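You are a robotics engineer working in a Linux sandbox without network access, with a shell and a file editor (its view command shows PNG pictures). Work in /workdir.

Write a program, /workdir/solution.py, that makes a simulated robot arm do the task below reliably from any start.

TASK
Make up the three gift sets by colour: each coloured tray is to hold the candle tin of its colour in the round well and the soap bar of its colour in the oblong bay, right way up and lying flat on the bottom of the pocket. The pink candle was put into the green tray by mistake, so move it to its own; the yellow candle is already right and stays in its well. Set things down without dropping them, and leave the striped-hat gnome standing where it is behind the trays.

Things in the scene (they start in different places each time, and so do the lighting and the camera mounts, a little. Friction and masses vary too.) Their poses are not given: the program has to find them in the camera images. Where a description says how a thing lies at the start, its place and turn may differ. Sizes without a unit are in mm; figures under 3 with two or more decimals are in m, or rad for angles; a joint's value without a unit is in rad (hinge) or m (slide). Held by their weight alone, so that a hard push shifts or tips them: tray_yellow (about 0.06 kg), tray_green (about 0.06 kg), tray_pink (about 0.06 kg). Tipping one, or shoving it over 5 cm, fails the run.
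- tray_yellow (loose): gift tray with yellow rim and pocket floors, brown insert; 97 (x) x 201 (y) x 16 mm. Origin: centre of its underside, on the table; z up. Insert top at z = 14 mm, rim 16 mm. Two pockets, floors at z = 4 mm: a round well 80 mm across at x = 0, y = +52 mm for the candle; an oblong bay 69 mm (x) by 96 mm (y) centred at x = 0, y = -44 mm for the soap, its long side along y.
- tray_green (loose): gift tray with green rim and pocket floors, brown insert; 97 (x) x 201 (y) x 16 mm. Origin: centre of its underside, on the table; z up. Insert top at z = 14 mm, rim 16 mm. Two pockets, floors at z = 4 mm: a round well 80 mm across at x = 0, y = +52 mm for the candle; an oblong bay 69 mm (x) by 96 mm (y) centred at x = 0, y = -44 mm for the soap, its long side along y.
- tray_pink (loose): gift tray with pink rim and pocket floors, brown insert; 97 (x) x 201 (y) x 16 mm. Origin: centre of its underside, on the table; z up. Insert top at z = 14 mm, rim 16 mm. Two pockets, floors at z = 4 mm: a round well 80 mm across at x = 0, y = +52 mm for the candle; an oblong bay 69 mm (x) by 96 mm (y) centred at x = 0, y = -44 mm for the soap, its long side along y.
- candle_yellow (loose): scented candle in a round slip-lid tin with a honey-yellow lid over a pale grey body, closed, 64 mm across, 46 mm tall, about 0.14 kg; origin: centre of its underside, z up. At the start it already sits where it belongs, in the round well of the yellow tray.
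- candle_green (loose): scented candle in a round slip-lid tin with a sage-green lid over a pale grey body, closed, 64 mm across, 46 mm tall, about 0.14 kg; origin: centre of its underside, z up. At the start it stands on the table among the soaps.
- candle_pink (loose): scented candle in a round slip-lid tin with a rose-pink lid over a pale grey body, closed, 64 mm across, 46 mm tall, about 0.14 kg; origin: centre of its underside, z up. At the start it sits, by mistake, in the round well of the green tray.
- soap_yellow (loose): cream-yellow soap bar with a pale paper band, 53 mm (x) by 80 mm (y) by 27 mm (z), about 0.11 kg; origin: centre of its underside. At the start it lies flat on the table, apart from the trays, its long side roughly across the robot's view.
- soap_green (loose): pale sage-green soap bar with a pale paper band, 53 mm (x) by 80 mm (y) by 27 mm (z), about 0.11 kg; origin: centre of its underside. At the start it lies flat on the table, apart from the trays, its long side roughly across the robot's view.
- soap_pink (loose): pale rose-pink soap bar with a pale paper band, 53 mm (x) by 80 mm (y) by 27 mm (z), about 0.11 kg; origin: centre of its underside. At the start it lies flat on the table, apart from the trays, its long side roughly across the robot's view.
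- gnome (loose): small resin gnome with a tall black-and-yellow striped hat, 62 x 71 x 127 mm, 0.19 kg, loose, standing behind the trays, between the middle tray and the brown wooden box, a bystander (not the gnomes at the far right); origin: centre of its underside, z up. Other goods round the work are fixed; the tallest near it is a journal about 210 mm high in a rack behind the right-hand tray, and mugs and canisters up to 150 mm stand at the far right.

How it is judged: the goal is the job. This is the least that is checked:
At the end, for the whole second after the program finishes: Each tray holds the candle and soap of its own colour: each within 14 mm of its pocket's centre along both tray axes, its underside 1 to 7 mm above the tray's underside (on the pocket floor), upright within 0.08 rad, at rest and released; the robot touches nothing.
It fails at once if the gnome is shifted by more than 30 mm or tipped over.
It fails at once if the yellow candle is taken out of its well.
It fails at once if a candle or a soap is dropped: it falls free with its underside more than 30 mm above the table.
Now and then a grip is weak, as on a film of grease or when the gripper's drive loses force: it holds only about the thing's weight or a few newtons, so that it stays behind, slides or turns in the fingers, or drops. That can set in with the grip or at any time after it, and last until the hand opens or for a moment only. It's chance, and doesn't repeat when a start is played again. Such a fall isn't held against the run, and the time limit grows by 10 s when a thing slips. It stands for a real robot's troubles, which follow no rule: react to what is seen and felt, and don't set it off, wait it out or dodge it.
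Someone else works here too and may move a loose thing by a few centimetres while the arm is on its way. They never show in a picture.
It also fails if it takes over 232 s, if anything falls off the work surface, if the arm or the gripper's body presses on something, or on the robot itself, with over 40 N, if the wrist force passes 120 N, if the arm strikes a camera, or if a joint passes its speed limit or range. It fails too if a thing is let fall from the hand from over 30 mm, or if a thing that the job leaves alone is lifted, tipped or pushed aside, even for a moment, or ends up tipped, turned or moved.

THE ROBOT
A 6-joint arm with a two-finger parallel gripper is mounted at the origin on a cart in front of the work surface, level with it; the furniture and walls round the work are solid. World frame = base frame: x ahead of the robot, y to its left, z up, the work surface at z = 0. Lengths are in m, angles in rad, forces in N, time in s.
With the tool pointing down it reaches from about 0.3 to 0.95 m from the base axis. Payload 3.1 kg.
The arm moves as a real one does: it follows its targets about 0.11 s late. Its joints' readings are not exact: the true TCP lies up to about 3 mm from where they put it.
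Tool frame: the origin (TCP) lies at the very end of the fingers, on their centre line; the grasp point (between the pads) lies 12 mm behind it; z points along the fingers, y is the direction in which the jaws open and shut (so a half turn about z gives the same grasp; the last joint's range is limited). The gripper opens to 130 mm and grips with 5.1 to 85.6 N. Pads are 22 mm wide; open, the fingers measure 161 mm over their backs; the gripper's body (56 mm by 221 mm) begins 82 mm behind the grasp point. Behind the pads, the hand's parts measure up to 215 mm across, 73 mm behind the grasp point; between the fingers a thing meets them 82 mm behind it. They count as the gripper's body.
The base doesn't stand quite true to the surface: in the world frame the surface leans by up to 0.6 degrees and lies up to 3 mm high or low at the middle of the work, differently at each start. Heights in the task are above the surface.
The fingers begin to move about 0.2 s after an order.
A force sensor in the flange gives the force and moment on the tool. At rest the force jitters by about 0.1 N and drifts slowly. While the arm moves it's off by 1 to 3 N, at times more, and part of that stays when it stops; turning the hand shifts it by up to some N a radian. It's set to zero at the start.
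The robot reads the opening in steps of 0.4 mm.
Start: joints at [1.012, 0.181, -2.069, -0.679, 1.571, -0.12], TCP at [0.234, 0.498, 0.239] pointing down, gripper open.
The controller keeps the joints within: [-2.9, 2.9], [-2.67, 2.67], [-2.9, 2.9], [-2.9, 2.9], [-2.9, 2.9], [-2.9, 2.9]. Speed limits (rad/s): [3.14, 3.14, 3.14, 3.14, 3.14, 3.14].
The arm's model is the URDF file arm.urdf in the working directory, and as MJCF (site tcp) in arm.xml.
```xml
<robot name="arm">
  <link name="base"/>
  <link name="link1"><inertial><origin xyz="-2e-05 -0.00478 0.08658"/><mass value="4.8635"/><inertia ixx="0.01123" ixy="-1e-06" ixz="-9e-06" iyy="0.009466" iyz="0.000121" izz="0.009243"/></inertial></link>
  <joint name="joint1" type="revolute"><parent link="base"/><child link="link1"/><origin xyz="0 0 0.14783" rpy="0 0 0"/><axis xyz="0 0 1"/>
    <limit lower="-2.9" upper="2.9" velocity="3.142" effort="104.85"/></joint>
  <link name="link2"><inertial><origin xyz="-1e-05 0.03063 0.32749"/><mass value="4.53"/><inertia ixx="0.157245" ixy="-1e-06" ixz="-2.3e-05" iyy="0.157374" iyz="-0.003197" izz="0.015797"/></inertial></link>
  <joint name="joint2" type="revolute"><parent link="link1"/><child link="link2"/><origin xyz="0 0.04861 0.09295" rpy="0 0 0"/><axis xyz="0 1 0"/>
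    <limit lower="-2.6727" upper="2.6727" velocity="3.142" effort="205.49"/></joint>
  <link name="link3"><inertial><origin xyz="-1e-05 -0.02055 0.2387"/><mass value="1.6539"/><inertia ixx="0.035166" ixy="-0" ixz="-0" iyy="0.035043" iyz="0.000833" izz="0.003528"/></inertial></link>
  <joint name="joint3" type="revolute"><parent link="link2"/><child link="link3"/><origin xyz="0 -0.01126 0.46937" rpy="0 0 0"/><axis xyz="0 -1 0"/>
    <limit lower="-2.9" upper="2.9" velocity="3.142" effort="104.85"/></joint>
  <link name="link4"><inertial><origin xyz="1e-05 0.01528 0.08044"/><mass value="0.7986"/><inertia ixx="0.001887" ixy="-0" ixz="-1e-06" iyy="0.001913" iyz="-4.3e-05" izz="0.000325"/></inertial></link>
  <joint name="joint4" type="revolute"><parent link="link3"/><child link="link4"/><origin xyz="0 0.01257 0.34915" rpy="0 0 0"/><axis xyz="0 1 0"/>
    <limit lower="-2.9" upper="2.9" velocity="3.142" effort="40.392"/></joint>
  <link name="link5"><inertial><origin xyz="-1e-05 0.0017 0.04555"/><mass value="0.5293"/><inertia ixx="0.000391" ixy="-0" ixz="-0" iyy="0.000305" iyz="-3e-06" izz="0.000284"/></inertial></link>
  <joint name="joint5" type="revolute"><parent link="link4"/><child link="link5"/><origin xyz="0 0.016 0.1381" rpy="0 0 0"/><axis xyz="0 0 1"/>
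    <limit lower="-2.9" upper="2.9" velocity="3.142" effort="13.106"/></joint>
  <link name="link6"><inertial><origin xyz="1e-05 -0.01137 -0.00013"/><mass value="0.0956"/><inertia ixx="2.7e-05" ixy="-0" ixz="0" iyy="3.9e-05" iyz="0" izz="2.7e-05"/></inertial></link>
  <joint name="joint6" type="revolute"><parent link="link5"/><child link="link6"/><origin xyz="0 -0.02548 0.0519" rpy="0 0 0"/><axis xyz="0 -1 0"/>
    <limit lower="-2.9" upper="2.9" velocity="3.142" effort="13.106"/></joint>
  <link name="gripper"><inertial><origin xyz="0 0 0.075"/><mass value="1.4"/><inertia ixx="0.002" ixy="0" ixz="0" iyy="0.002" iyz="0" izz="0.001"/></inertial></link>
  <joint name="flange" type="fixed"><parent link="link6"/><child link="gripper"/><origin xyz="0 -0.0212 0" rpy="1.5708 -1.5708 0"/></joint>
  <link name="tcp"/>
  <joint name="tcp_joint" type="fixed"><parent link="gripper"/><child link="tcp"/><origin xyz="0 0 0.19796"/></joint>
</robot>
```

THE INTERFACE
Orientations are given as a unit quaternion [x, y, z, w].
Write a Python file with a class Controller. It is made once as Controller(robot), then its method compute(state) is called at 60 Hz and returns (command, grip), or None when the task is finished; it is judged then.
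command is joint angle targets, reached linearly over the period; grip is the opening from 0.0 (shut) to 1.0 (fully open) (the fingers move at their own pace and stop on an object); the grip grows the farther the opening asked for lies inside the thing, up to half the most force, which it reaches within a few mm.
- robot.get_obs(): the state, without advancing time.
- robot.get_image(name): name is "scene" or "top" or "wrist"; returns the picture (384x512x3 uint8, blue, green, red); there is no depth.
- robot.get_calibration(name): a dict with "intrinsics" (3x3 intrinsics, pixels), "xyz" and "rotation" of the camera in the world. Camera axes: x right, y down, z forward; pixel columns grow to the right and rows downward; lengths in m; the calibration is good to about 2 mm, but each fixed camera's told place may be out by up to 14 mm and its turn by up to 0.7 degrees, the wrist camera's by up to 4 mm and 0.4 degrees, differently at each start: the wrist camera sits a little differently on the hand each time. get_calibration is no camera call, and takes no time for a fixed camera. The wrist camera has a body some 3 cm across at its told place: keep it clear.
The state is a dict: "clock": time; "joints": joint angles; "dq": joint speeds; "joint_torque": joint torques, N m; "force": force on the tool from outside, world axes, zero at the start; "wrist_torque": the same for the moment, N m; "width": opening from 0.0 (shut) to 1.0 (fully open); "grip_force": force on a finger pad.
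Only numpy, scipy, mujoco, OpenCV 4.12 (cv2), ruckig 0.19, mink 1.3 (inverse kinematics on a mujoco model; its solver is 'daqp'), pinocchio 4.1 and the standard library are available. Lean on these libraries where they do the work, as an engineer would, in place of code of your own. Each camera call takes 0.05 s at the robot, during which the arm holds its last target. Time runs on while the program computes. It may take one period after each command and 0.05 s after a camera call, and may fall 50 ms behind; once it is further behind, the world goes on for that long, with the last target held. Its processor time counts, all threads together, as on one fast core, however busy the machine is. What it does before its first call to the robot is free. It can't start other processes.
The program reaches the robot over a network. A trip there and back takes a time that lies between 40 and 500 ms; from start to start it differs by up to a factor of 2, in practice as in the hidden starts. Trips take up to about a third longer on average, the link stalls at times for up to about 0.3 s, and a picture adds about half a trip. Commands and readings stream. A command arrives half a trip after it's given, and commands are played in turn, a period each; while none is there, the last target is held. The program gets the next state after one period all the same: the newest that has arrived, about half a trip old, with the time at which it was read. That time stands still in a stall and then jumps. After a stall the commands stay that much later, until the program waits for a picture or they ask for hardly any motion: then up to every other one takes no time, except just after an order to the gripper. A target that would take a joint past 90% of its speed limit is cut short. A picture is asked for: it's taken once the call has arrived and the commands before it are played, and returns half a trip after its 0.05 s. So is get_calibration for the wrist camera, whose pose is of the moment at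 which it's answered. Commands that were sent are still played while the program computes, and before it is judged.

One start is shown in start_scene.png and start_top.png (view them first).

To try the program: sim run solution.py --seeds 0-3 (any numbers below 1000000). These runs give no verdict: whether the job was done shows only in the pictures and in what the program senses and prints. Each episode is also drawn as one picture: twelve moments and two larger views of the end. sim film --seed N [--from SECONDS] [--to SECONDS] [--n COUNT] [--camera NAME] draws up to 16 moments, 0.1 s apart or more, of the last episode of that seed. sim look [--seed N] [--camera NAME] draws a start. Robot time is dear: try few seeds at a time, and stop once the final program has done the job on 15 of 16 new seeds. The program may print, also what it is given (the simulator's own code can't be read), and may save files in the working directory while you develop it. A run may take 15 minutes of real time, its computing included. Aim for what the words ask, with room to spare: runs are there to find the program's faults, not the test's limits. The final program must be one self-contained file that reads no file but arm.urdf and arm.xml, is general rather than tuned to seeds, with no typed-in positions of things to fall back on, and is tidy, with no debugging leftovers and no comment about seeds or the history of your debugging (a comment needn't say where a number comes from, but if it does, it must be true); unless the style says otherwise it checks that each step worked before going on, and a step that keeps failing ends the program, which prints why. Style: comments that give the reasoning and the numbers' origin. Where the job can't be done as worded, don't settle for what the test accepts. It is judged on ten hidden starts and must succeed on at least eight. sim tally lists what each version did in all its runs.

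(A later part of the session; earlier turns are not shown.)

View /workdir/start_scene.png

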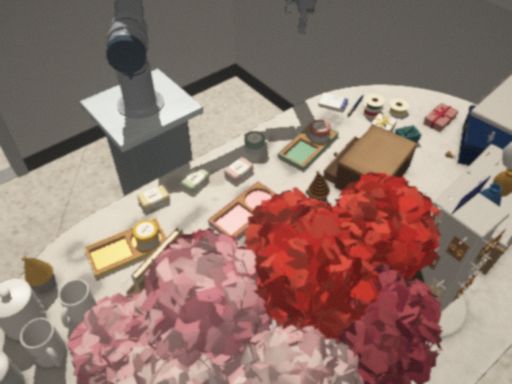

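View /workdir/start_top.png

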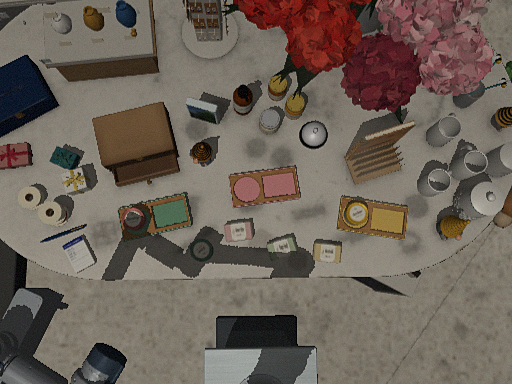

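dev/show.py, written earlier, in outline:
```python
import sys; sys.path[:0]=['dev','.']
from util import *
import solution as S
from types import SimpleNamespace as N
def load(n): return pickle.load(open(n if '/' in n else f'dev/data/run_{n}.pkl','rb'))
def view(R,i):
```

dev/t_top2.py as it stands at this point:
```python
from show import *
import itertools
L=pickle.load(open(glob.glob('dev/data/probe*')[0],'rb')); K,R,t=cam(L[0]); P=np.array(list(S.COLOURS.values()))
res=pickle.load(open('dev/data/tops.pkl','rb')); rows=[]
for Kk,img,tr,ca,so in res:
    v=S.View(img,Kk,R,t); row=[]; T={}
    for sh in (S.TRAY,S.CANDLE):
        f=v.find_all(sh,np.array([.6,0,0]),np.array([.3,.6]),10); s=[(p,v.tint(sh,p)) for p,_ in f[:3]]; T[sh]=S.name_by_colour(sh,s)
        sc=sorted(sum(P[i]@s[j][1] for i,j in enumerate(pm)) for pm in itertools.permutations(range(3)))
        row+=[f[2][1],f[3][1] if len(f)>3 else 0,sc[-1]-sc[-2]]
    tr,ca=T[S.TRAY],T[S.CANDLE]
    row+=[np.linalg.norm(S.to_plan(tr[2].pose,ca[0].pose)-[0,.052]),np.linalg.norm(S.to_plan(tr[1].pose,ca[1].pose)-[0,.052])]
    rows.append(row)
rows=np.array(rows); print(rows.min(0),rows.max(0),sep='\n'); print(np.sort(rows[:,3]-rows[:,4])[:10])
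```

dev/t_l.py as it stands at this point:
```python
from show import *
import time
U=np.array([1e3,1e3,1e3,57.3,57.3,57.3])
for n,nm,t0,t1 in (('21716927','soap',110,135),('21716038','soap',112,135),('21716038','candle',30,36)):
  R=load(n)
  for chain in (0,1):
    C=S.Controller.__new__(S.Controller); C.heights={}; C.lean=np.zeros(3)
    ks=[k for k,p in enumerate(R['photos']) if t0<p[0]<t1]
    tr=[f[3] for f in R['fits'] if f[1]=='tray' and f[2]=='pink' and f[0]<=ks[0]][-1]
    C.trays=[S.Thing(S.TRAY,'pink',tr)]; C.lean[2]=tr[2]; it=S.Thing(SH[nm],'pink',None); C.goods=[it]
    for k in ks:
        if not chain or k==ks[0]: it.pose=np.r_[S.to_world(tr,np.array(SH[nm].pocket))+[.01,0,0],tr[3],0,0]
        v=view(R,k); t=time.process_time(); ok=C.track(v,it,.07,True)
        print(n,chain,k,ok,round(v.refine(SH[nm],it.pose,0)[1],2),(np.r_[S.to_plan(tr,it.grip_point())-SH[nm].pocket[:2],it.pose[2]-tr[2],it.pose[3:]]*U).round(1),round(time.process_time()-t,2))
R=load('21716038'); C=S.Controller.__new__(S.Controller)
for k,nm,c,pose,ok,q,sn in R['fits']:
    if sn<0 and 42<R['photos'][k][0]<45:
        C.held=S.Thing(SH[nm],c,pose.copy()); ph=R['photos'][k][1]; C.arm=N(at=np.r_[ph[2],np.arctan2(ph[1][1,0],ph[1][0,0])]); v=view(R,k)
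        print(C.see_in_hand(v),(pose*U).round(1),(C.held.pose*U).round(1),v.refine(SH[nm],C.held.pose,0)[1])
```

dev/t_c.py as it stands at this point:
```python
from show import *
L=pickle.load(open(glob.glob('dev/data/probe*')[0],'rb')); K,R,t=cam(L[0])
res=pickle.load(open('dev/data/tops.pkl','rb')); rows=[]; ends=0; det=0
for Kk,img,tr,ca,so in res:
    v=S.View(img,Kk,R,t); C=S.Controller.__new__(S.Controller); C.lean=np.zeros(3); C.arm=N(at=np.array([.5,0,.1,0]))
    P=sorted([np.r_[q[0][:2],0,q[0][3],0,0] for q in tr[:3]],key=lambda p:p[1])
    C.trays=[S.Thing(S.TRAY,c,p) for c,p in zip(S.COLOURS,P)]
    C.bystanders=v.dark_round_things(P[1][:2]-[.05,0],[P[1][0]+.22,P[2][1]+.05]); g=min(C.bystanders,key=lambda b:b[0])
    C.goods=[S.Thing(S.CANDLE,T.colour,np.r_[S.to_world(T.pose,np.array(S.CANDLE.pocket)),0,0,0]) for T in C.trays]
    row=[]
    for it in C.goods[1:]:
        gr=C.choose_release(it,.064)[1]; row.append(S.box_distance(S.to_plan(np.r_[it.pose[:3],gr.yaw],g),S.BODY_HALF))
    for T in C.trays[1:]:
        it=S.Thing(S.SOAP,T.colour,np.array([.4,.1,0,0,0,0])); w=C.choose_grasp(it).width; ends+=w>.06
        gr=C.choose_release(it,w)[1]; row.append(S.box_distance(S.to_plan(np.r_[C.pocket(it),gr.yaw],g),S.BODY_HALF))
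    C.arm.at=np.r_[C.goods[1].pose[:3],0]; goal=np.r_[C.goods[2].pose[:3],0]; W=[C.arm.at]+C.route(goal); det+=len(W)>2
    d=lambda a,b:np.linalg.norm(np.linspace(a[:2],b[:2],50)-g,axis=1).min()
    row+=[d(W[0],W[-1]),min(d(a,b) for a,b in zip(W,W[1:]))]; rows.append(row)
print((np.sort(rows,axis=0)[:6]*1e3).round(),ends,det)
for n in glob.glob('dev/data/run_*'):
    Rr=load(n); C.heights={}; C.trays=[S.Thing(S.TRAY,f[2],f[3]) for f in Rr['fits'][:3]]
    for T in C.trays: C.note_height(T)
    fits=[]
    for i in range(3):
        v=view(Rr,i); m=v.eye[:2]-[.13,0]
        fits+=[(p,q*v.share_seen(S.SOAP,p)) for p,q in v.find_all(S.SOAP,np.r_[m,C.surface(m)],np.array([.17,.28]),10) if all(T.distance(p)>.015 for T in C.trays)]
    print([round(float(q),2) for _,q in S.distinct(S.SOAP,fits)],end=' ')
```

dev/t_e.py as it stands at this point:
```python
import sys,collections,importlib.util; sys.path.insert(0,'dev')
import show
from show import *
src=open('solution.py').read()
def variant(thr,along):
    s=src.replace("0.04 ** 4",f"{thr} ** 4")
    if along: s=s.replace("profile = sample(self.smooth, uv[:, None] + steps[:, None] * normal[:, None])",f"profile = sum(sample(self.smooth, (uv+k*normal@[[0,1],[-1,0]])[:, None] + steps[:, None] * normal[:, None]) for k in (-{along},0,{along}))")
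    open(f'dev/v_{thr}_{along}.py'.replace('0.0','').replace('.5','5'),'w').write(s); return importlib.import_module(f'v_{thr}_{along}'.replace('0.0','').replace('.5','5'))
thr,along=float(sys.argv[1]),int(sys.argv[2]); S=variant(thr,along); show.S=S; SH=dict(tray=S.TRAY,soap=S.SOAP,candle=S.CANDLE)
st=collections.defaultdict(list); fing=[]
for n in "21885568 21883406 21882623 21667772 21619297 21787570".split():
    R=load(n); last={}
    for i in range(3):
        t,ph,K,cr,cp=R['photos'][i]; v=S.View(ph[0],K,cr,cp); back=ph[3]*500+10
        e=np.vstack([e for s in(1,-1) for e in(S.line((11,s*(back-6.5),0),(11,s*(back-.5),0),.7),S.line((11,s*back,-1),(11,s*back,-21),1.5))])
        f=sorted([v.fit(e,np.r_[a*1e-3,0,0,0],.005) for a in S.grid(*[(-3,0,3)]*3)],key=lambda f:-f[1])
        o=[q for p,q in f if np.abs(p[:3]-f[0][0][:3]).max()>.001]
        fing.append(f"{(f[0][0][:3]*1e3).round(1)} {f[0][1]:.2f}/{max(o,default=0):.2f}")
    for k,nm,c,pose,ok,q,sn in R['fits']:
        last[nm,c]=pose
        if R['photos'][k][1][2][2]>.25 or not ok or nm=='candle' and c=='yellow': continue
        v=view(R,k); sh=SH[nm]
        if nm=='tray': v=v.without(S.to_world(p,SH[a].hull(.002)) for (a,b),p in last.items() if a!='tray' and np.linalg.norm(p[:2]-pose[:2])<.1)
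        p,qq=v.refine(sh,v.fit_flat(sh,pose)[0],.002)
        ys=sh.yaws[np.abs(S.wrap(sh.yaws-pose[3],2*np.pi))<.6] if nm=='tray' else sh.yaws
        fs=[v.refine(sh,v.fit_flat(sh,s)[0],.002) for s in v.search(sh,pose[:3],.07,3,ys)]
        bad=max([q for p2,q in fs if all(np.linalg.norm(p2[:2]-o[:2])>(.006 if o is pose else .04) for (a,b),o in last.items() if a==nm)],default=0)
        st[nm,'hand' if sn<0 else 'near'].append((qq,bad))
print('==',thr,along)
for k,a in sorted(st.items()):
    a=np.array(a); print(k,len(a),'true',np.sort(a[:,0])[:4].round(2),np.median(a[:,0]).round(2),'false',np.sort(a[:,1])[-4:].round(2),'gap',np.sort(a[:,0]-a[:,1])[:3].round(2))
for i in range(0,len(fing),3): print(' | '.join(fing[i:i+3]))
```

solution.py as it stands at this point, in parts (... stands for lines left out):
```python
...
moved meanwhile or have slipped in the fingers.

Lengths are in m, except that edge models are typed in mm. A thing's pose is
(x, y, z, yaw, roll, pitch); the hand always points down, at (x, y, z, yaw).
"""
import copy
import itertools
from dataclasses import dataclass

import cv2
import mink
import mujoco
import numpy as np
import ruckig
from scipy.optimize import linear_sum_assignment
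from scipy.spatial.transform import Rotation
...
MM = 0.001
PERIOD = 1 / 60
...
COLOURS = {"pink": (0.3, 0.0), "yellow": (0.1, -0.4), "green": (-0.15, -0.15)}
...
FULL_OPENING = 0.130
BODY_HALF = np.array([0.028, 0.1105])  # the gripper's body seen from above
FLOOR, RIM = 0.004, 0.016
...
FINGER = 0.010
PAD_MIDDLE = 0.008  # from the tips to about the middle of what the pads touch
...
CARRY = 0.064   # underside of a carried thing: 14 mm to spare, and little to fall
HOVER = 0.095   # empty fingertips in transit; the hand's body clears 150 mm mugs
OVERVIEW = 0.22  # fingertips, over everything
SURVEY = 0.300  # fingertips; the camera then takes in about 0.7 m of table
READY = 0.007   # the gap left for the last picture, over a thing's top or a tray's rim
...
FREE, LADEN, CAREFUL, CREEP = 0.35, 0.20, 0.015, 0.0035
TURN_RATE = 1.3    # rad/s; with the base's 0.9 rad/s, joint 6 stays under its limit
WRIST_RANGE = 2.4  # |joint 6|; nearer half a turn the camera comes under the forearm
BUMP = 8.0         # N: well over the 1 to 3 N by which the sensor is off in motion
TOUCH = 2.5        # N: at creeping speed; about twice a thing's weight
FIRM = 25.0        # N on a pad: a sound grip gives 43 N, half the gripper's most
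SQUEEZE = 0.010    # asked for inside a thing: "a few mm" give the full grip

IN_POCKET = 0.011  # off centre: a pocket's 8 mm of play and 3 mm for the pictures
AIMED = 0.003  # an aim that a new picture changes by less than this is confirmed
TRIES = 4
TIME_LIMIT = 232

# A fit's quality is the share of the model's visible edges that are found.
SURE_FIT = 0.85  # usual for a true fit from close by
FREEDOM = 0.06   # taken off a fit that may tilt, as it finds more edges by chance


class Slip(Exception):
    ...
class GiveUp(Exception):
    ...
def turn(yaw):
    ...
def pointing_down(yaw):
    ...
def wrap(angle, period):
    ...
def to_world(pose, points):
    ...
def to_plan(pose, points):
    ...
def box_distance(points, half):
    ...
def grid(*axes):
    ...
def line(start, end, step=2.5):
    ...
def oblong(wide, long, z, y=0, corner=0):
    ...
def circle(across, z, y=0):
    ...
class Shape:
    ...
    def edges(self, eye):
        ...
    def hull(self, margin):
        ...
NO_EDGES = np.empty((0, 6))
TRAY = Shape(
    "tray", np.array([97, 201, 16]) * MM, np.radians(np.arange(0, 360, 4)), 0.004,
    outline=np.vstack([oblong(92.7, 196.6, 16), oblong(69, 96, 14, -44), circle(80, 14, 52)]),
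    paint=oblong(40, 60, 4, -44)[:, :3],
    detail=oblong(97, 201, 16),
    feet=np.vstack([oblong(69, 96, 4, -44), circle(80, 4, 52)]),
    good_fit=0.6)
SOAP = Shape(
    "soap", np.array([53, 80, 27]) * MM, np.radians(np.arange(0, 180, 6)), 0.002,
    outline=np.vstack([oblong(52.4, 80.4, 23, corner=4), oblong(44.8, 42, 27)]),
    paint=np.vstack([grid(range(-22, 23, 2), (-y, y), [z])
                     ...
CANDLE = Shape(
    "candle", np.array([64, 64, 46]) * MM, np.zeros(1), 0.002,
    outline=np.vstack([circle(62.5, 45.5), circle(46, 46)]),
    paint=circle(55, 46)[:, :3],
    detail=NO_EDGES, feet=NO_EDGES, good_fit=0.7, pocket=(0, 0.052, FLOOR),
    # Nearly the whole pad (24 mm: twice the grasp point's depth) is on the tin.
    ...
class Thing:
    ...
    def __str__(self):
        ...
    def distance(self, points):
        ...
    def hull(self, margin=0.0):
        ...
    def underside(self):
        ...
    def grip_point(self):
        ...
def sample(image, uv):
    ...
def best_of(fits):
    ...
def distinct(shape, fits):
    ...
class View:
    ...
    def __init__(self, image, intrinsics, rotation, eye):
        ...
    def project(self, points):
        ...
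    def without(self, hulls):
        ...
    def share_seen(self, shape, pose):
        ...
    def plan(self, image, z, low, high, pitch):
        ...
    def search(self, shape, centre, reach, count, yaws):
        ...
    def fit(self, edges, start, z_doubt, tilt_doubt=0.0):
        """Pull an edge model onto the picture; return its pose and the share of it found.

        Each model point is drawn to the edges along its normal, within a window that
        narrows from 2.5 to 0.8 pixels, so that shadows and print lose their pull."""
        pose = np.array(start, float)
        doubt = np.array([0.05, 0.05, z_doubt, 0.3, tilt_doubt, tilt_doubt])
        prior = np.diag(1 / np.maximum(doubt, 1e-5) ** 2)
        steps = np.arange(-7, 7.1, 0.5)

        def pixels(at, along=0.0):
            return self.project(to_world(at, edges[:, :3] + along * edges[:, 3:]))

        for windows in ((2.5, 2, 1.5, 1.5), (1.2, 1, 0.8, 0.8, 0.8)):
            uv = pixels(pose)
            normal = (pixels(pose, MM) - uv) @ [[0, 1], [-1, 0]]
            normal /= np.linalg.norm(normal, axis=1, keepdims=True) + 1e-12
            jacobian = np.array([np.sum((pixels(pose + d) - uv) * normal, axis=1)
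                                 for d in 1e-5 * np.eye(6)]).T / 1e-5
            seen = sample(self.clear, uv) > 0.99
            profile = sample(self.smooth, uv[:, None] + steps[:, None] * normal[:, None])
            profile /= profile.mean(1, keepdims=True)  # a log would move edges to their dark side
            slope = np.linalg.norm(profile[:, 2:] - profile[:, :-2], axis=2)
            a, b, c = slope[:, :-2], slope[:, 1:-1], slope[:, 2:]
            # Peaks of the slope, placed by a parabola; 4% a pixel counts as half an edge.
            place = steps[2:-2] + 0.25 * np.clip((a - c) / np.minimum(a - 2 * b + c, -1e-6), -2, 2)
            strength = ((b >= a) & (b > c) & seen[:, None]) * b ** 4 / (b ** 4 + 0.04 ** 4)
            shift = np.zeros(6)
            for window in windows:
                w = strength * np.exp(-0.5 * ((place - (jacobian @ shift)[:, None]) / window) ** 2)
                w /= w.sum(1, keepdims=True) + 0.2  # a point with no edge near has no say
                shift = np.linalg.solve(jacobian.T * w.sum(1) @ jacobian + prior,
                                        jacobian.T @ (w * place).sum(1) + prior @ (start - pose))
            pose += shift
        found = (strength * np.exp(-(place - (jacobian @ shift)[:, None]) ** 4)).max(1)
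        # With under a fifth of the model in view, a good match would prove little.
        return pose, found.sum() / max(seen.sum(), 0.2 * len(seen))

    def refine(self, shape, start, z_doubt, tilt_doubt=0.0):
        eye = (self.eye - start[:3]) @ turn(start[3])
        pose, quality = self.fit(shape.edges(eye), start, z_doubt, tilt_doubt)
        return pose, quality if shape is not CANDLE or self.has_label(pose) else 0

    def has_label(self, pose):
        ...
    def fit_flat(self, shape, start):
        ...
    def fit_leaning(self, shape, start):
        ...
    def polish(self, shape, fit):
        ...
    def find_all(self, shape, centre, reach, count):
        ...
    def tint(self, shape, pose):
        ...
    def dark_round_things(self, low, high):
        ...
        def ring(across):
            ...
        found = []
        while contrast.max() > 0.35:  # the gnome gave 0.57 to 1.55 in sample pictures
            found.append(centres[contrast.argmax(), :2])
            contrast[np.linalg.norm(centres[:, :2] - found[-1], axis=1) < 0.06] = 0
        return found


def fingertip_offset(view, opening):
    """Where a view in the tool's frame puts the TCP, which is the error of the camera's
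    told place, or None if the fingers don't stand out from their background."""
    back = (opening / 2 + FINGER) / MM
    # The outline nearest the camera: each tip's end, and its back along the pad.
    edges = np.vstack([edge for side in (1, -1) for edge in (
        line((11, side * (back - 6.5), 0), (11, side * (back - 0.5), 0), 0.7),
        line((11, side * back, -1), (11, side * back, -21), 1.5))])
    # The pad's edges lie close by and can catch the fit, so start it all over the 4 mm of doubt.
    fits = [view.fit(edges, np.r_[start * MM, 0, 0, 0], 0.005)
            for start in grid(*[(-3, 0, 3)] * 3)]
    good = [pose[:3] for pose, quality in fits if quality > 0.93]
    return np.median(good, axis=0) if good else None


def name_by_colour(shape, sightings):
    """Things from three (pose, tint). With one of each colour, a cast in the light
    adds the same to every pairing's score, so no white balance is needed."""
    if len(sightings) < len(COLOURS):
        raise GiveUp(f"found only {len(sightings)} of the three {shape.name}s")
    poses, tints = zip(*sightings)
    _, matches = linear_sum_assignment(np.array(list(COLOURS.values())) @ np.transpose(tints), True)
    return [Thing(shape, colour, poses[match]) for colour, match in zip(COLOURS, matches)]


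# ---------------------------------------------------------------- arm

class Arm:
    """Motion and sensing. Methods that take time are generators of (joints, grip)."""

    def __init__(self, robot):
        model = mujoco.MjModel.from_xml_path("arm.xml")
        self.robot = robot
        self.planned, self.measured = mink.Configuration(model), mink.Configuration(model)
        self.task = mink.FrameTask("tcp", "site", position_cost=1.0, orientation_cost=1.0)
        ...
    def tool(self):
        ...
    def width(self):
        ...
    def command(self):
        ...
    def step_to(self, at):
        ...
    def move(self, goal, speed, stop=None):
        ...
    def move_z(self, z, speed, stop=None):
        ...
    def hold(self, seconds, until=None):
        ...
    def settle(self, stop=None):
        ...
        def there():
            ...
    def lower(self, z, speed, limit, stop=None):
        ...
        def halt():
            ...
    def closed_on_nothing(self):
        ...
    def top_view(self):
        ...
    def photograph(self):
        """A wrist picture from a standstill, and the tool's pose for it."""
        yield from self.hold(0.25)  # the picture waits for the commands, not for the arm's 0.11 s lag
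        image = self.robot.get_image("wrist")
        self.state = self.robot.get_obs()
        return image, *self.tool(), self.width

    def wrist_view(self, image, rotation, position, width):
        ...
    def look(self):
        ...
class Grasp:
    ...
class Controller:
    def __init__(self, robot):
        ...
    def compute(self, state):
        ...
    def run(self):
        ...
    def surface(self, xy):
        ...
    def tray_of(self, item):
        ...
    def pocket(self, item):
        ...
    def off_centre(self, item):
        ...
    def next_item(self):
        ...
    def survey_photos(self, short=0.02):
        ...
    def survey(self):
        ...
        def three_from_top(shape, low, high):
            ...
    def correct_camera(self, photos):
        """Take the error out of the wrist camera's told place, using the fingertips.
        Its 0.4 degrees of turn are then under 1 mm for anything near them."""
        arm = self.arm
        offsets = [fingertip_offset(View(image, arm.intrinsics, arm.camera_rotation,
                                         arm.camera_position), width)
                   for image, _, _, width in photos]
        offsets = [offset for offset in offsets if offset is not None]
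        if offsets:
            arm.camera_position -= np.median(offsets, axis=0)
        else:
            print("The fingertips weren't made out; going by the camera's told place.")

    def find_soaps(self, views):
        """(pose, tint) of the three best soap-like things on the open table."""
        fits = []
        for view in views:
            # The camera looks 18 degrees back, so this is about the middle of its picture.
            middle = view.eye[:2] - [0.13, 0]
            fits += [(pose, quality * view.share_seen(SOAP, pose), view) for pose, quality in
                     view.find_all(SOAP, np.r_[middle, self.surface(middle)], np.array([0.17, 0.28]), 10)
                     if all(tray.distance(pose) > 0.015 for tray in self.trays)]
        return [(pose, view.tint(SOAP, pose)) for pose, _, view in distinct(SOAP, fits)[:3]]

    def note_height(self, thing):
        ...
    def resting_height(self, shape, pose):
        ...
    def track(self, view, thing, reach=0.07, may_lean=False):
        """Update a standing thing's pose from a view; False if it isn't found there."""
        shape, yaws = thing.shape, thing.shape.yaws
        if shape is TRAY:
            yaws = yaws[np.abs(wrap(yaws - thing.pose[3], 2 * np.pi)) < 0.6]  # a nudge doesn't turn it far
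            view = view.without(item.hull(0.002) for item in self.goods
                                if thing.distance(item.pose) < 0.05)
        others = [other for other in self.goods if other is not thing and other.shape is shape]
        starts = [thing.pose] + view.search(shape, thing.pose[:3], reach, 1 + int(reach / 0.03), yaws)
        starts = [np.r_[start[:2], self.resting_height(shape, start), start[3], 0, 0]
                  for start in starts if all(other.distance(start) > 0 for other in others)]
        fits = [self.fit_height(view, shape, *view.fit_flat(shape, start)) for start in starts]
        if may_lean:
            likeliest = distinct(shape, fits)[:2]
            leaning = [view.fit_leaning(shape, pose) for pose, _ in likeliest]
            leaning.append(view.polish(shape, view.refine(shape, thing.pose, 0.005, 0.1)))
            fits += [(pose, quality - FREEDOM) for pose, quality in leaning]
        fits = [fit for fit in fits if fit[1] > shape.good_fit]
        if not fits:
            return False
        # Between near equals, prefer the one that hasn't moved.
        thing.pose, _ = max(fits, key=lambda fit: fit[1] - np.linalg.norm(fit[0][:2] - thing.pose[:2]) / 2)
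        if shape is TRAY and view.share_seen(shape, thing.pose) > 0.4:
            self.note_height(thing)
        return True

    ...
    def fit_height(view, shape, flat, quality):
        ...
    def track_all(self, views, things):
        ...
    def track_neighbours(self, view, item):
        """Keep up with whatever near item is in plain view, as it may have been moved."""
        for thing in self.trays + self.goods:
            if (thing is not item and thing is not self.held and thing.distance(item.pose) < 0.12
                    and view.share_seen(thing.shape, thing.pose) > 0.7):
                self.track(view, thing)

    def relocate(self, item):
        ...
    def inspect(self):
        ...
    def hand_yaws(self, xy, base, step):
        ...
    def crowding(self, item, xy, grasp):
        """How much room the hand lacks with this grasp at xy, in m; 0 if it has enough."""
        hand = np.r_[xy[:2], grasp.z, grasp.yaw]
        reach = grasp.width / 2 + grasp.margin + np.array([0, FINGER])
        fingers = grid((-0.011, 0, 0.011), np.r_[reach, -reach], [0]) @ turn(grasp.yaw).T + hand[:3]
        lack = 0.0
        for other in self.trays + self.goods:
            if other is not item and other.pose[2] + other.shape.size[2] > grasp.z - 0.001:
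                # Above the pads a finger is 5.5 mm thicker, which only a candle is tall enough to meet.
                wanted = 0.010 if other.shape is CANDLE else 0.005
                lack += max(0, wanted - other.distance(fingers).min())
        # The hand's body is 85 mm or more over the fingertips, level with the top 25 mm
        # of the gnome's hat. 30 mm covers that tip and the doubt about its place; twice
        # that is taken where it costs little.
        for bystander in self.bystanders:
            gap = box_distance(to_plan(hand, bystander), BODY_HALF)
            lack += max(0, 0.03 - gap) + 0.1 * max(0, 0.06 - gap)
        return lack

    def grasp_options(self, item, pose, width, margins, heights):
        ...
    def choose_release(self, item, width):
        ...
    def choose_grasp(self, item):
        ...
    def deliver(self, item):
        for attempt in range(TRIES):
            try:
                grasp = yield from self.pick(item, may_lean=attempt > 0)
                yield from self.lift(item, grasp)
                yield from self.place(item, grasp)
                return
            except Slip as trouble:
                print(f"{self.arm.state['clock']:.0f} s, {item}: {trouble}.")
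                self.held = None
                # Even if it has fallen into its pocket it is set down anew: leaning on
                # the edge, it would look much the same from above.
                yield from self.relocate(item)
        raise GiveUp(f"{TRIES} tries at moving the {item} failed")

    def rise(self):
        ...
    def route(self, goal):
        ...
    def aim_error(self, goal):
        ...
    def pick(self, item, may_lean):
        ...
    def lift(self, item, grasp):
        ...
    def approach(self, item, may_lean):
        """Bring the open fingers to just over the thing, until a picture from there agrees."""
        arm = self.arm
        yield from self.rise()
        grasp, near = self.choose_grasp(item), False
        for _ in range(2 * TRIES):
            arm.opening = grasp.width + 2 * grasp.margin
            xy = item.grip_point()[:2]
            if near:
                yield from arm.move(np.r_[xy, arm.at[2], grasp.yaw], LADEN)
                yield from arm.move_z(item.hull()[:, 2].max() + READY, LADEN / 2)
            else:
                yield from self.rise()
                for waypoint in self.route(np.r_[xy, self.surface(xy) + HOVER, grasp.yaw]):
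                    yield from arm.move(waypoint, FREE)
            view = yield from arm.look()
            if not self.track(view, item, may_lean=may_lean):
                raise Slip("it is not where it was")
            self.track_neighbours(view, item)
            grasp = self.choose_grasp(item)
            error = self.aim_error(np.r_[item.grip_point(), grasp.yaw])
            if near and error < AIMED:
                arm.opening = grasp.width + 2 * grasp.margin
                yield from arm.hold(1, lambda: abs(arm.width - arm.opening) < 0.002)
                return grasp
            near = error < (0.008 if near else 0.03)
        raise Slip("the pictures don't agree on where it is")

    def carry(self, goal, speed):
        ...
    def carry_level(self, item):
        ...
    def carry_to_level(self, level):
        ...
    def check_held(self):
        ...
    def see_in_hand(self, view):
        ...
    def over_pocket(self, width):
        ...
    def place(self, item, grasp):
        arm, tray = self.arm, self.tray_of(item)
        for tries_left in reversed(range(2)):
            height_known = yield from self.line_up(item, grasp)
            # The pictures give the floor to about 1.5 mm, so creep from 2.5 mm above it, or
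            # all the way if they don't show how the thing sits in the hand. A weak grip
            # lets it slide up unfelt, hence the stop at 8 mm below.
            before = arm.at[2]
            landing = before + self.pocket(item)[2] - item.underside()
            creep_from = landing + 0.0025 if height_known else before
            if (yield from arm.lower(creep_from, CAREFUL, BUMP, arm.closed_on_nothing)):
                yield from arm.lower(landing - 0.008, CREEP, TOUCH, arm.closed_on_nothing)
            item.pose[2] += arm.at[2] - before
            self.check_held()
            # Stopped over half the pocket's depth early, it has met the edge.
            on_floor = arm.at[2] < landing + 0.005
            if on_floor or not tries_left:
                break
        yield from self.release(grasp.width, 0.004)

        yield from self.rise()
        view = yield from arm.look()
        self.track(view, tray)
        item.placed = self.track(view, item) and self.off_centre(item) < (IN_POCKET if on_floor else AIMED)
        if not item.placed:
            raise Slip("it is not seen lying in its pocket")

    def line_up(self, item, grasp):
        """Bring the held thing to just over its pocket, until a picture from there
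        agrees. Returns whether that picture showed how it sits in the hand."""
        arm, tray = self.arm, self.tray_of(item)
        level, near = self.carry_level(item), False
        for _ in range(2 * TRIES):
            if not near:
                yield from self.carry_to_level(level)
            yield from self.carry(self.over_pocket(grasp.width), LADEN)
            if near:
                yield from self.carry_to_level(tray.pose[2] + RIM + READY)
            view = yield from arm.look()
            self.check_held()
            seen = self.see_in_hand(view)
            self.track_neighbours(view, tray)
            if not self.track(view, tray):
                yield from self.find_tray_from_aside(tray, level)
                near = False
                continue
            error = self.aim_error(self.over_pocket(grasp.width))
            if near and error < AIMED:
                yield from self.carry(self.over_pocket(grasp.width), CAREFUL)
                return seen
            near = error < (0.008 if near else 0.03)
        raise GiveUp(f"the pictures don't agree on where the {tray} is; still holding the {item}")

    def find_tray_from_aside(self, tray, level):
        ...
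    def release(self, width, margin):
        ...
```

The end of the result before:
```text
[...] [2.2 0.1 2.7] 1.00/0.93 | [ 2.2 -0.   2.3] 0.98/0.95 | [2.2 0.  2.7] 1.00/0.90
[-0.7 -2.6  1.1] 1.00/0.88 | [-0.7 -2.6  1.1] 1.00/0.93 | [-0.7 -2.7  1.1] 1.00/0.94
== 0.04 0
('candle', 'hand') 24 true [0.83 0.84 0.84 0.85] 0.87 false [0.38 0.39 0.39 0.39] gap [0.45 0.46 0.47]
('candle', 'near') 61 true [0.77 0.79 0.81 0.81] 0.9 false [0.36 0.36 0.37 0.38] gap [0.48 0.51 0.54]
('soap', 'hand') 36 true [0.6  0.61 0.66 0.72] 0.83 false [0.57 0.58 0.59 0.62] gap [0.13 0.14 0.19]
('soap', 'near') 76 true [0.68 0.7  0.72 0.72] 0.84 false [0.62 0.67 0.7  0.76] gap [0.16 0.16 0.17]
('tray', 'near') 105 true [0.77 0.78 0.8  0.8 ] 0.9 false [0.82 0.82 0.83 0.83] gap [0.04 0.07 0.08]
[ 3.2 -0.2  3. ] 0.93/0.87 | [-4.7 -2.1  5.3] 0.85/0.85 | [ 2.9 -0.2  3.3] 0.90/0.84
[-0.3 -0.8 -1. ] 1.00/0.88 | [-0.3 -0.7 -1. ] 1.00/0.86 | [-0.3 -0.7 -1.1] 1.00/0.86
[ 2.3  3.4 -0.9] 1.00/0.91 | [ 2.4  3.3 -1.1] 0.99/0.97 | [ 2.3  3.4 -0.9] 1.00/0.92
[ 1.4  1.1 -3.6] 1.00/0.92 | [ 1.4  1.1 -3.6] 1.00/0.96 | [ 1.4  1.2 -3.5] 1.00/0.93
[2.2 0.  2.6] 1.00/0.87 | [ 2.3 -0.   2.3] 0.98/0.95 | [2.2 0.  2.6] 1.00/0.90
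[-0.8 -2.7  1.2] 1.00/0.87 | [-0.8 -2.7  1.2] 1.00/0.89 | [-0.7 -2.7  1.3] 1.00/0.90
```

```bash
cd /workdir; sed -i 's/b \*\* 4 + 0.04 \*\* 4/b ** 4 + 0.025 ** 4/; s/4% a pixel counts/2.5% a pixel counts/' solution.py; python -W ignore - <<'E'
import sys; sys.path.insert(0,'dev')
from show import *
for n in "21885568 21883406 21882623 21667772 21619297 21787570 21666166 21667515 21765492".split():
    R=load(n); last={}
    for k,nm,c,pose,ok,q,sn in R['fits']:
        last[nm,c]=pose
        if R['photos'][k][1][2][2]>.25 or not ok or nm!='tray': continue
        v=view(R,k); sh=S.TRAY
        v=v.without(S.to_world(p,SH[a].hull(.002)) for (a,b),p in last.items() if a!='tray' and np.linalg.norm(p[:2]-pose[:2])<.1)
        p,qq=v.refine(sh,v.fit_flat(sh,pose)[0],.002)
        ys=sh.yaws[np.abs(S.wrap(sh.yaws-pose[3],2*np.pi))<.6]
        fs=[v.refine(sh,v.fit_flat(sh,s)[0],.002) for s in v.search(sh,pose[:3],.07,3,ys)]
        for p2,q2 in fs:
            if np.linalg.norm(p2[:2]-pose[:2])>.003 and q2>qq-.12:
                Rt=R['photos'][k][1][1]; print(n,k,c,'seen %.2f yaw %.0f true %.2f false %.2f'%(v.share_seen(sh,pose),np.degrees(np.arctan2(Rt[1,0],Rt[0,0])),qq,q2),(S.to_plan(pose,p2)*1e3).round(1),round((p2[2]-pose[2])*1e3,1))
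R=load('21882623')
print([(f[0],f[1],f[2],f[4],round(float(f[6]),2)) for f in R['fits'] if 7<f[0]<11])
y=[f[3] for f in R['fits'] if f[1]=='soap' and f[2]=='yellow'][0]
for k in (8,9):
    v=view(R,k); old=y-[.0233,.0199,0,0,0,0]; print(v.share_seen(S.SOAP,old),v.share_seen(S.SOAP,y),v.fit_flat(S.SOAP,y)[1])
E
```

```text
21885568 16 pink seen 0.41 yaw 107 true 0.85 false 0.77 [-0. 61.] -0.0
21885568 17 pink seen 0.58 yaw 107 true 0.79 false 0.71 [-0.1 27.6] 0.0
21885568 20 yellow seen 0.43 yaw 93 true 0.88 false 0.79 [-0.  32.5] -0.1
21885568 20 yellow seen 0.43 yaw 93 true 0.88 false 0.79 [-0.1 62.6] -0.2
21885568 21 yellow seen 0.39 yaw 92 true 0.90 false 0.80 [ 0.  32.5] -0.1
21885568 22 yellow seen 0.57 yaw 92 true 0.87 false 0.80 [-0.  48.6] 0.2
21885568 25 green seen 0.44 yaw 85 true 0.89 false 0.79 [ 0.  33.8] 0.1
21885568 25 green seen 0.44 yaw 85 true 0.89 false 0.81 [-0.  55.9] 0.2
21885568 27 green seen 0.54 yaw 85 true 0.86 false 0.77 [-0. 35.] 0.2
21883406 15 pink seen 0.41 yaw 89 true 0.88 false 0.76 [ 0. 32.] 0.0
21883406 15 pink seen 0.41 yaw 89 true 0.88 false 0.78 [-0.  68.6] 0.2
21883406 16 pink seen 0.37 yaw 89 true 0.87 false 0.78 [-0. 58.] 0.0
21883406 17 pink seen 0.57 yaw 89 true 0.84 false 0.75 [ 0.  32.9] 0.3
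21883406 20 yellow seen 0.42 yaw 87 true 0.84 false 0.79 [-0.  54.4] -0.1
21883406 21 yellow seen 0.39 yaw 87 true 0.82 false 0.80 [-0.  55.5] 0.1
21883406 22 yellow seen 0.58 yaw 87 true 0.80 false 0.74 [ 0. 34.] 0.1
21883406 25 green seen 0.40 yaw 91 true 0.88 false 0.76 [-0.  67.1] 0.0
21883406 26 green seen 0.32 yaw 91 true 0.82 false 0.72 [ 0.  38.3] -0.1
21883406 26 green seen 0.32 yaw 91 true 0.82 false 0.71 [ 0.  62.8] 0.0
21883406 27 green seen 0.57 yaw 91 true 0.85 false 0.74 [-0.  34.7] -0.1
21882623 23 yellow seen 0.43 yaw 92 true 0.94 false 0.83 [-0.  42.7] -0.1
21882623 23 yellow seen 0.43 yaw 92 true 0.94 false 0.84 [-0.  61.3] 0.0
21882623 25 yellow seen 0.56 yaw 91 true 0.91 false 0.80 [-0.  35.1] -0.2
21882623 25 yellow seen 0.56 yaw 91 true 0.91 false 0.80 [-0.  61.6] -0.3
21882623 28 green seen 0.40 yaw 98 true 0.94 false 0.83 [-0.  66.9] -0.0
21882623 29 green seen 0.37 yaw 98 true 0.95 false 0.84 [ 0.  57.3] -0.0
21882623 30 green seen 0.55 yaw 98 true 0.90 false 0.79 [-0.1 33.2] -0.0
21882623 30 green seen 0.55 yaw 98 true 0.90 false 0.80 [-0.  60.3] 0.1
21667772 15 pink seen 0.40 yaw 100 true 0.93 false 0.83 [-0.  66.6] 0.2
21667772 20 yellow seen 0.42 yaw 84 true 0.89 false 0.80 [ 0.1 25.7] 0.4
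21667772 20 yellow seen 0.42 yaw 84 true 0.89 false 0.83 [ 0.1 58.8] 0.5
21667772 21 yellow seen 0.38 yaw 84 true 0.90 false 0.86 [ 0.1 48.5] 0.3
21667772 22 yellow seen 0.59 yaw 84 true 0.91 false 0.81 [ 0.1 25.3] 0.3
21619297 15 pink seen 0.41 yaw 86 true 0.88 false 0.77 [-0.1 38.1] -0.6
21619297 15 pink seen 0.41 yaw 86 true 0.88 false 0.78 [-0.1 70.8] -0.6
21619297 17 pink seen 0.58 yaw 86 true 0.85 false 0.74 [-0.  29.2] -0.9
21619297 17 pink seen 0.58 yaw 86 true 0.85 false 0.76 [-0.  69.6] -0.8
21619297 21 yellow seen 0.32 yaw 79 true 0.95 false 0.83 [-0.  39.2] 0.1
21619297 22 yellow seen 0.56 yaw 79 true 0.89 false 0.78 [-0.  31.1] -0.4
21619297 25 green seen 0.42 yaw 89 true 0.88 false 0.83 [-0.  39.4] -0.3
21619297 25 green seen 0.42 yaw 89 true 0.88 false 0.83 [-0.  65.9] -0.3
21619297 26 green seen 0.39 yaw 89 true 0.90 false 0.82 [ 0.  28.2] -0.1
21619297 26 green seen 0.39 yaw 89 true 0.90 false 0.83 [-0.  62.1] -0.1
21619297 27 green seen 0.58 yaw 89 true 0.85 false 0.79 [ 0.  33.4] -0.6
21666166 15 pink seen 0.41 yaw 92 true 0.88 false 0.79 [-0.  64.6] 0.3
21666166 25 green seen 0.41 yaw 83 true 0.89 false 0.80 [-0. 63.] 0.3
21666166 26 green seen 0.37 yaw 83 true 0.92 false 0.81 [ 0.  61.2] 0.2
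21666166 27 green seen 0.57 yaw 83 true 0.85 false 0.74 [ 0.  25.3] 0.4
21666166 27 green seen 0.57 yaw 83 true 0.85 false 0.81 [ 0.  54.5] 0.6
21667515 17 pink seen 0.57 yaw 87 true 0.90 false 0.78 [ 0.1 30.8] 0.3
21667515 20 yellow seen 0.41 yaw 85 true 0.93 false 0.83 [ 0.  62.1] 0.2
21667515 21 yellow seen 0.37 yaw 86 true 0.97 false 0.86 [ 0.  67.6] 0.3
21667515 21 yellow seen 0.37 yaw 86 true 0.97 false 0.87 [ 0.  44.1] 0.3
21667515 22 yellow seen 0.57 yaw 85 true 0.91 false 0.80 [ 0.1 29.8] -0.1
21667515 22 yellow seen 0.57 yaw 85 true 0.91 false 0.82 [ 0.  59.6] 0.2
21765492 27 pink seen 0.49 yaw -80 true 0.91 false 0.81 [-0.2 31.5] 0.7
21765492 33 yellow seen 0.66 yaw 105 true 0.85 false 0.77 [-0.  23.5] 0.2
21765492 34 yellow seen 0.56 yaw 105 true 0.89 false 0.79 [-0.  26.8] 0.0
21765492 40 green seen 0.43 yaw 75 true 0.83 false 0.75 [-0.  35.2] 0.0
21765492 40 green seen 0.43 yaw 75 true 0.83 false 0.76 [-0.1 64.2] 0.2
21765492 41 green seen 0.40 yaw 75 true 0.84 false 0.75 [-0.1 30.6] 0.2
21765492 41 green seen 0.40 yaw 75 true 0.84 false 0.74 [ 0.1 61.7] -0.1
21765492 42 green seen 0.58 yaw 75 true 0.83 false 0.73 [ 0.  26.3] -0.1
21765492 42 green seen 0.58 yaw 75 true 0.83 false 0.74 [-0.1 61.1] -0.1
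[(8, 'candle', 'green', True, 1.0), (8, 'soap', 'green', True, 1.0), (9, 'candle', 'green', True, 1.0), (9, 'soap', 'green', True, 0.86), (10, 'soap', 'yellow', True, 1.0), (10, 'soap', 'green', True, 1.0), (10, 'candle', 'green', True, 1.0)]
0.69512194 0.8389863 0.9297022154095146
0.6768293 0.7949219 0.8941162153138347
```

```bash
cd /workdir; python - <<'E'
s=open('solution.py').read()
def rep(a,b):
    global s
    assert s.count(a)==1,a
    s=s.replace(a,b)
def between(a,b,new):
    global s
    i=s.index(a); j=s.index(b,i); s=s[:i]+new+s[j:]
between("        # With under a fifth of the model in view","    def refine(",'''        # The geometric mean of the shares found along two directions: a plain share
        # would stay high for a tray slid along its long sides. With under a fifth of
        # the model in view, a good match proves little.
        got, wanted = (max(np.linalg.det(normal.T * share @ normal), 0) for share in (found, seen))
        return pose, np.sqrt(got / (wanted + 1)) * min(1, 5 * seen.mean())

''')
between("def fingertip_offset","def name_by_colour",'''def fingertip_offset(views, opening):
    """Where views in the tool's frame put the TCP, which is the error of the camera's
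    told place, or None if the fingers don't stand out from their background."""
    back = (opening / 2 + FINGER) / MM
    # The outline nearest the camera: each tip's end, and its back along the pad.
    edges = np.vstack([edge for side in (1, -1) for edge in (
        line((11, side * (back - 6.5), 0), (11, side * (back - 0.5), 0), 0.7),
        line((11, side * back, -1), (11, side * back, -21), 1.5))])
    # The pad's edges lie close by and can catch the fit, so it is started all over the
    # 4 mm of doubt, and the answer that suits all the views best is taken.
    fits = [view.fit(edges, np.r_[start * MM, 0, 0, 0], 0.005)
            for view in views for start in grid(*[(-3, 0, 3)] * 3)]
    # 6.5 mm: those 4 mm, and what 0.4 degrees of turn and the fit add at the fingertips.
    credible = sorted((fit for fit in fits if np.linalg.norm(fit[0][:3]) < 0.0065), key=lambda fit: -fit[1])
    refits = [[view.fit(edges, pose, 0.005) for view in views] for pose, _ in credible[:12]]
    answers = [(np.median([pose[:3] for pose, _ in refit], axis=0), np.mean([quality for _, quality in refit]))
               for refit in refits]
    offset, quality = best_of(answers + [(None, 0)])
    return offset if quality > SURE_FIT else None


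''')
between("        offsets = [fingertip_offset(","    def find_soaps",'''        views = [View(photo.image, arm.intrinsics, arm.camera_rotation, arm.camera_position)
                 for photo in photos]
        offset = fingertip_offset(views, photos[-1].width)
        if offset is None:
            print("The fingertips weren't made out; going by the camera's told place.")
        else:
            arm.camera_position -= offset

''')
rep("return image, *self.tool(), self.width","return Photo(image, *self.tool(), self.width)")
rep("from dataclasses import dataclass\n","from collections import namedtuple\nfrom dataclasses import dataclass\n")
rep("class Arm:\n",'''# A wrist picture, with the tool's pose and the opening when it was taken.
Photo = namedtuple("Photo", "image rotation position width")


class Arm:
''')
rep('''        """A wrist picture from a standstill, and the tool's pose for it."""
''','')
rep('''        fits = [fit for fit in fits if fit[1] > shape.good_fit]
        if not fits:
            return False
        # Between near equals, prefer the one that hasn't moved.
        thing.pose, _ = max(fits, key=lambda fit: fit[1] - np.linalg.norm(fit[0][:2] - thing.pose[:2]) / 2)
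''','''
        def moved(fit):
            return np.linalg.norm(fit[0][:2] - thing.pose[:2])

        # Where it is expected, less evidence will do, as when it lies in the hand's shadow.
        fits = [fit for fit in fits if fit[1] > shape.good_fit - (0.1 if moved(fit) < 0.005 else 0)]
        if not fits:
            return False
        thing.pose, _ = max(fits, key=lambda fit: fit[1] - moved(fit) / 2)  # of near equals, the nearer
''')
rep("view.share_seen(thing.shape, thing.pose) > 0.7)","view.share_seen(thing.shape, thing.pose) > 0.35)")
rep("whatever near item is in plain view","whatever near item is in view")
rep('''                lack += max(0, wanted - other.distance(fingers).min())
''','''                gap = other.distance(fingers).min()
                # Room for a neighbour to be nudged unseen is taken where it costs little.
                lack += max(0, wanted - gap) + 0.05 * max(0, 0.035 - gap)
''')
between("        item.placed = self.track(view, item) and","    def line_up",'''        if not self.track(view, item):
            yield from self.relocate(item)  # from higher up, with the hand's shadow elsewhere
        item.placed = (self.off_centre(item) < (IN_POCKET if on_floor else AIMED)
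                       and np.linalg.norm(item.pose[4:]) < 0.08)
        if not item.placed:
            raise Slip("it is not seen lying flat in its pocket")

''')
rep("TRIES = 4\n","TRIES = 6\n")
s=s.replace("range(2 * TRIES)","range(LOOKS)")
rep("TIME_LIMIT = 232\n","LOOKS = 8  # to settle one aim; two are usual\nTIME_LIMIT = 232\n")
rep('''        for attempt in range(TRIES):
            try:
''','''        for attempt in range(TRIES):
            if self.arm.state["clock"] > TIME_LIMIT:
                raise GiveUp(f"time is up, with the {item} still to be moved")
            try:
''')
open('solution.py','w').write(s)
E
sed -i 's/s=src.replace("0.04 \*\* 4",f"{thr} \*\* 4")/s=src/' dev/t_e.py; rm dev/v_*; python -W ignore dev/t_e.py 0.025 0 & python dev/t_top2.py > dev/o1 & python dev/t_l.py > dev/o2 & (python dev/t_c.py | tail -1; python - <<'E'
import sys,time; sys.path.insert(0,'dev')
from show import *
for n in glob.glob('dev/data/run_*'):
    R=load(n); t=time.process_time(); o=S.fingertip_offset([S.View(p[1][0],*p[2:]) for p in R['photos'][:3]],R['photos'][2][1][3]); print((o*1e3).round(1),((R['photos'][0][4]-R['photos'][-1][4])*1e3).round(1),round(time.process_time()-t,2))
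E
) > dev/o3; wait; cat dev/o1 dev/o2 dev/o3
```

```text
== 0.025 0
('candle', 'hand') 24 true [0.85 0.85 0.85 0.85] 0.88 false [0.43 0.45 0.45 0.48] gap [0.42 0.43 0.44]
('candle', 'near') 61 true [0.77 0.81 0.81 0.82] 0.9 false [0.37 0.38 0.38 0.39] gap [0.47 0.52 0.52]
('soap', 'hand') 36 true [0.67 0.68 0.78 0.78] 0.9 false [0.62 0.63 0.63 0.63] gap [0.14 0.19 0.19]
('soap', 'near') 76 true [0.75 0.76 0.77 0.8 ] 0.88 false [0.64 0.69 0.73 0.74] gap [0.16 0.18 0.2 ]
('tray', 'near') 105 true [0.78 0.78 0.78 0.79] 0.89 false [0.8  0.81 0.84 0.87] gap [0.05 0.06 0.08]
[ 3.2 -0.1  3.1] 0.95/0.87 | [ 3.  -0.1  3.7] 0.94/0.91 | [ 2.9 -0.2  3.4] 0.98/0.91
[-0.2 -0.7 -1.2] 1.00/0.93 | [-0.3 -0.8 -1. ] 1.00/0.93 | [-0.3 -0.7 -1. ] 1.00/0.91
[ 2.3  3.4 -1.1] 1.00/0.93 | [ 2.3  3.4 -0.9] 0.99/0.87 | [ 2.3  3.4 -1.1] 1.00/0.93
[ 1.4  1.1 -3.6] 1.00/0.96 | [ 1.4  1.1 -3.5] 1.00/0.97 | [ 1.4  1.2 -3.5] 1.00/0.98
[2.2 0.1 2.6] 1.00/0.88 | [-1.7  2.7  9.5] 0.97/0.96 | [2.2 0.  2.6] 1.00/0.94
[-0.8 -2.7  1.2] 1.00/0.93 | [-0.7 -2.7  1.2] 1.00/0.92 | [-0.7 -2.7  1.2] 1.00/0.92
[0.6851 0.     0.0478 0.8311 0.     0.2734 0.0005 0.0003]
[0.8427 0.6839 0.2553 0.9634 0.8304 0.4587 0.0086 0.0081]
[0.0641 0.0903 0.0928 0.1176 0.1184 0.1187 0.1201 0.1208 0.1288 0.1311]
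21716927 0 26 True 0.9 [ 13.8   3.9   7.4  10.2   1.8 -12.2] 0.33
21716927 0 27 True 0.9 [ 14.7   3.7   9.8  10.3   0.  -14.3] 0.26
21716927 0 28 True 0.88 [19.   3.3 13.1 10.5 -0.3 -7.6] 0.27
21716927 0 29 True 0.88 [ 14.1   4.3  10.   10.3   0.1 -14.6] 0.25
21716927 0 30 True 0.9 [ 15.2   3.2  10.4  10.2   1.2 -13. ] 0.32
21716927 0 31 True 0.88 [ 14.    4.5  10.9  10.3   0.3 -14.5] 0.26
21716927 0 32 True 0.89 [ 15.2   3.3   9.2  10.1   1.5 -12.8] 0.23
21716927 1 26 True 0.9 [ 13.8   3.9   7.4  10.2   1.8 -12.2] 0.35
21716927 1 27 True 0.87 [ 14.8   4.3  12.2  10.5   0.2 -15.3] 0.22
21716927 1 28 True 0.89 [ 14.7   3.5   9.9  10.2   0.8 -13.2] 0.27
21716927 1 29 True 0.85 [ 14.1   4.7  12.   10.5  -0.1 -15.3] 0.3
21716927 1 30 True 0.9 [ 15.2   3.2  10.7  10.2   1.1 -13.6] 0.27
21716927 1 31 True 0.88 [ 14.    4.6  11.   10.4   0.3 -14.6] 0.37
21716927 1 32 True 0.89 [ 15.2   3.2  10.4  10.3   0.7 -13.3] 0.21
21716038 0 25 True 0.73 [15.   2.7 14.3  8.5  4.5  0.9] 0.36
21716038 0 26 True 0.92 [ 11.8   4.7   8.1   9.5  -0.7 -12.6] 0.37
21716038 0 27 True 0.77 [15.8  1.7 17.3 10.1 -6.7  0.5] 0.33
21716038 0 28 True 0.91 [ 11.9   4.3   8.5   9.4  -0.7 -12.8] 0.39
21716038 0 29 True 0.77 [15.7  1.8 16.9 10.1 -6.6  0.7] 0.41
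21716038 0 30 True 0.92 [ 11.9   4.4   8.6   9.3  -0.8 -13. ] 0.45
21716038 0 31 True 0.75 [15.9  1.7 18.2  9.9 -7.3  0.6] 0.35
21716038 1 25 True 0.73 [15.   2.7 14.3  8.5  4.5  0.9] 0.33
21716038 1 26 True 0.92 [ 11.8   4.7   8.1   9.4  -0.7 -12.6] 0.35
21716038 1 27 True 0.84 [ 12.5   2.3   9.8   9.    0.6 -11.1] 0.3
21716038 1 28 True 0.91 [ 11.9   4.3   8.5   9.4  -0.7 -12.9] 0.34
21716038 1 29 True 0.84 [ 12.6   2.4  10.    9.    0.7 -11.4] 0.29
21716038 1 30 True 0.91 [ 11.9   4.5   8.3   9.4  -1.  -13. ] 0.38
21716038 1 31 True 0.84 [ 12.6   2.3   9.9   9.    0.6 -11.2] 0.3
21716038 0 7 True 0.94 [ 0.4 -6.9  6.6 34.9 -8.3  2.2] 0.3
21716038 0 8 False 0.37 [ 9.9 -1.7  4.   9.6  0.   0. ] 0.3
21716038 0 9 True 0.94 [ -0.6  -6.4   7.2 -10.2 -10.1  -3.8] 0.44
21716038 1 7 True 0.94 [ 0.4 -6.9  6.6 34.9 -8.3  2.2] 0.36
21716038 1 8 True 0.94 [ -1.2  -5.9   6.2  32.9 -10.1   4.4] 0.27
21716038 1 9 True 0.92 [ -0.7  -6.2   7.   24.9 -10.3   2.9] 0.29
True [ 469.4 -256.8   68.3  -10.2   -2.4   -6.6] [ 466.8 -261.1   68.8  -20.5   -9.2   -5.7] 0.8490793339451627
True [ 469.1 -257.6   27.8  -10.2   -2.4   -6.6] [ 466.7 -261.3   28.3  -20.    -9.2   -5.6] 0.8440633374642316
[0.96, 0.94, 0.9] [0.96, 0.91, 0.89] [0.94, 0.9, 0.9, 0.66] [0.94, 0.8, 0.75, 0.67] [0.96, 0.93, 0.89] [0.89, 0.83, 0.78] [0.92, 0.89, 0.89] [0.95, 0.92, 0.91, 0.67] [0.94, 0.93, 0.92] [0.92, 0.91, 0.89] [0.94, 0.94, 0.93] [0.95, 0.94, 0.94] [0.9, 0.89, 0.88] [0.91, 0.9, 0.89] [0.91, 0.91, 0.88] [2.2 0.1 2.7] [2.1 0.1 2.9] 0.28
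[ 2.3  3.4 -1. ] [ 2.3  3.4 -1. ] 0.25
[ 1.4  1.1 -3.5] [0. 0. 0.] 0.26
[ 3.  -0.1  3.3] [0. 0. 0.] 0.25
[2.2 0.  2.6] [2.1 0.  2.9] 0.27
[-0.3 -0.8 -1.1] [-0.3 -0.8 -1. ] 0.29
[-0.8 -2.7  1.2] [-0.8 -2.7  1.2] 0.25
[ 1.4  1.1 -3.5] [ 1.3  1.1 -3.5] 0.26
[4.3 1.1 1.7] [4.3 1.  1.7] 0.24
[ 1.8  1.8 -1.4] [ 1.8  1.7 -1.3] 0.27
[4.4 1.  1.6] [0. 0. 0.] 0.28
[4.3 1.  1.6] [4.2 1.  1.8] 0.25
[ 1.3 -0.9 -1.6] [ 1.1 -1.  -1.6] 0.25
[ 0.6 -1.1 -1.4] [ 0.5 -1.1 -1.3] 0.25
[ 1.8  1.7 -1.3] [ 1.8  1.7 -1.3] 0.26
```

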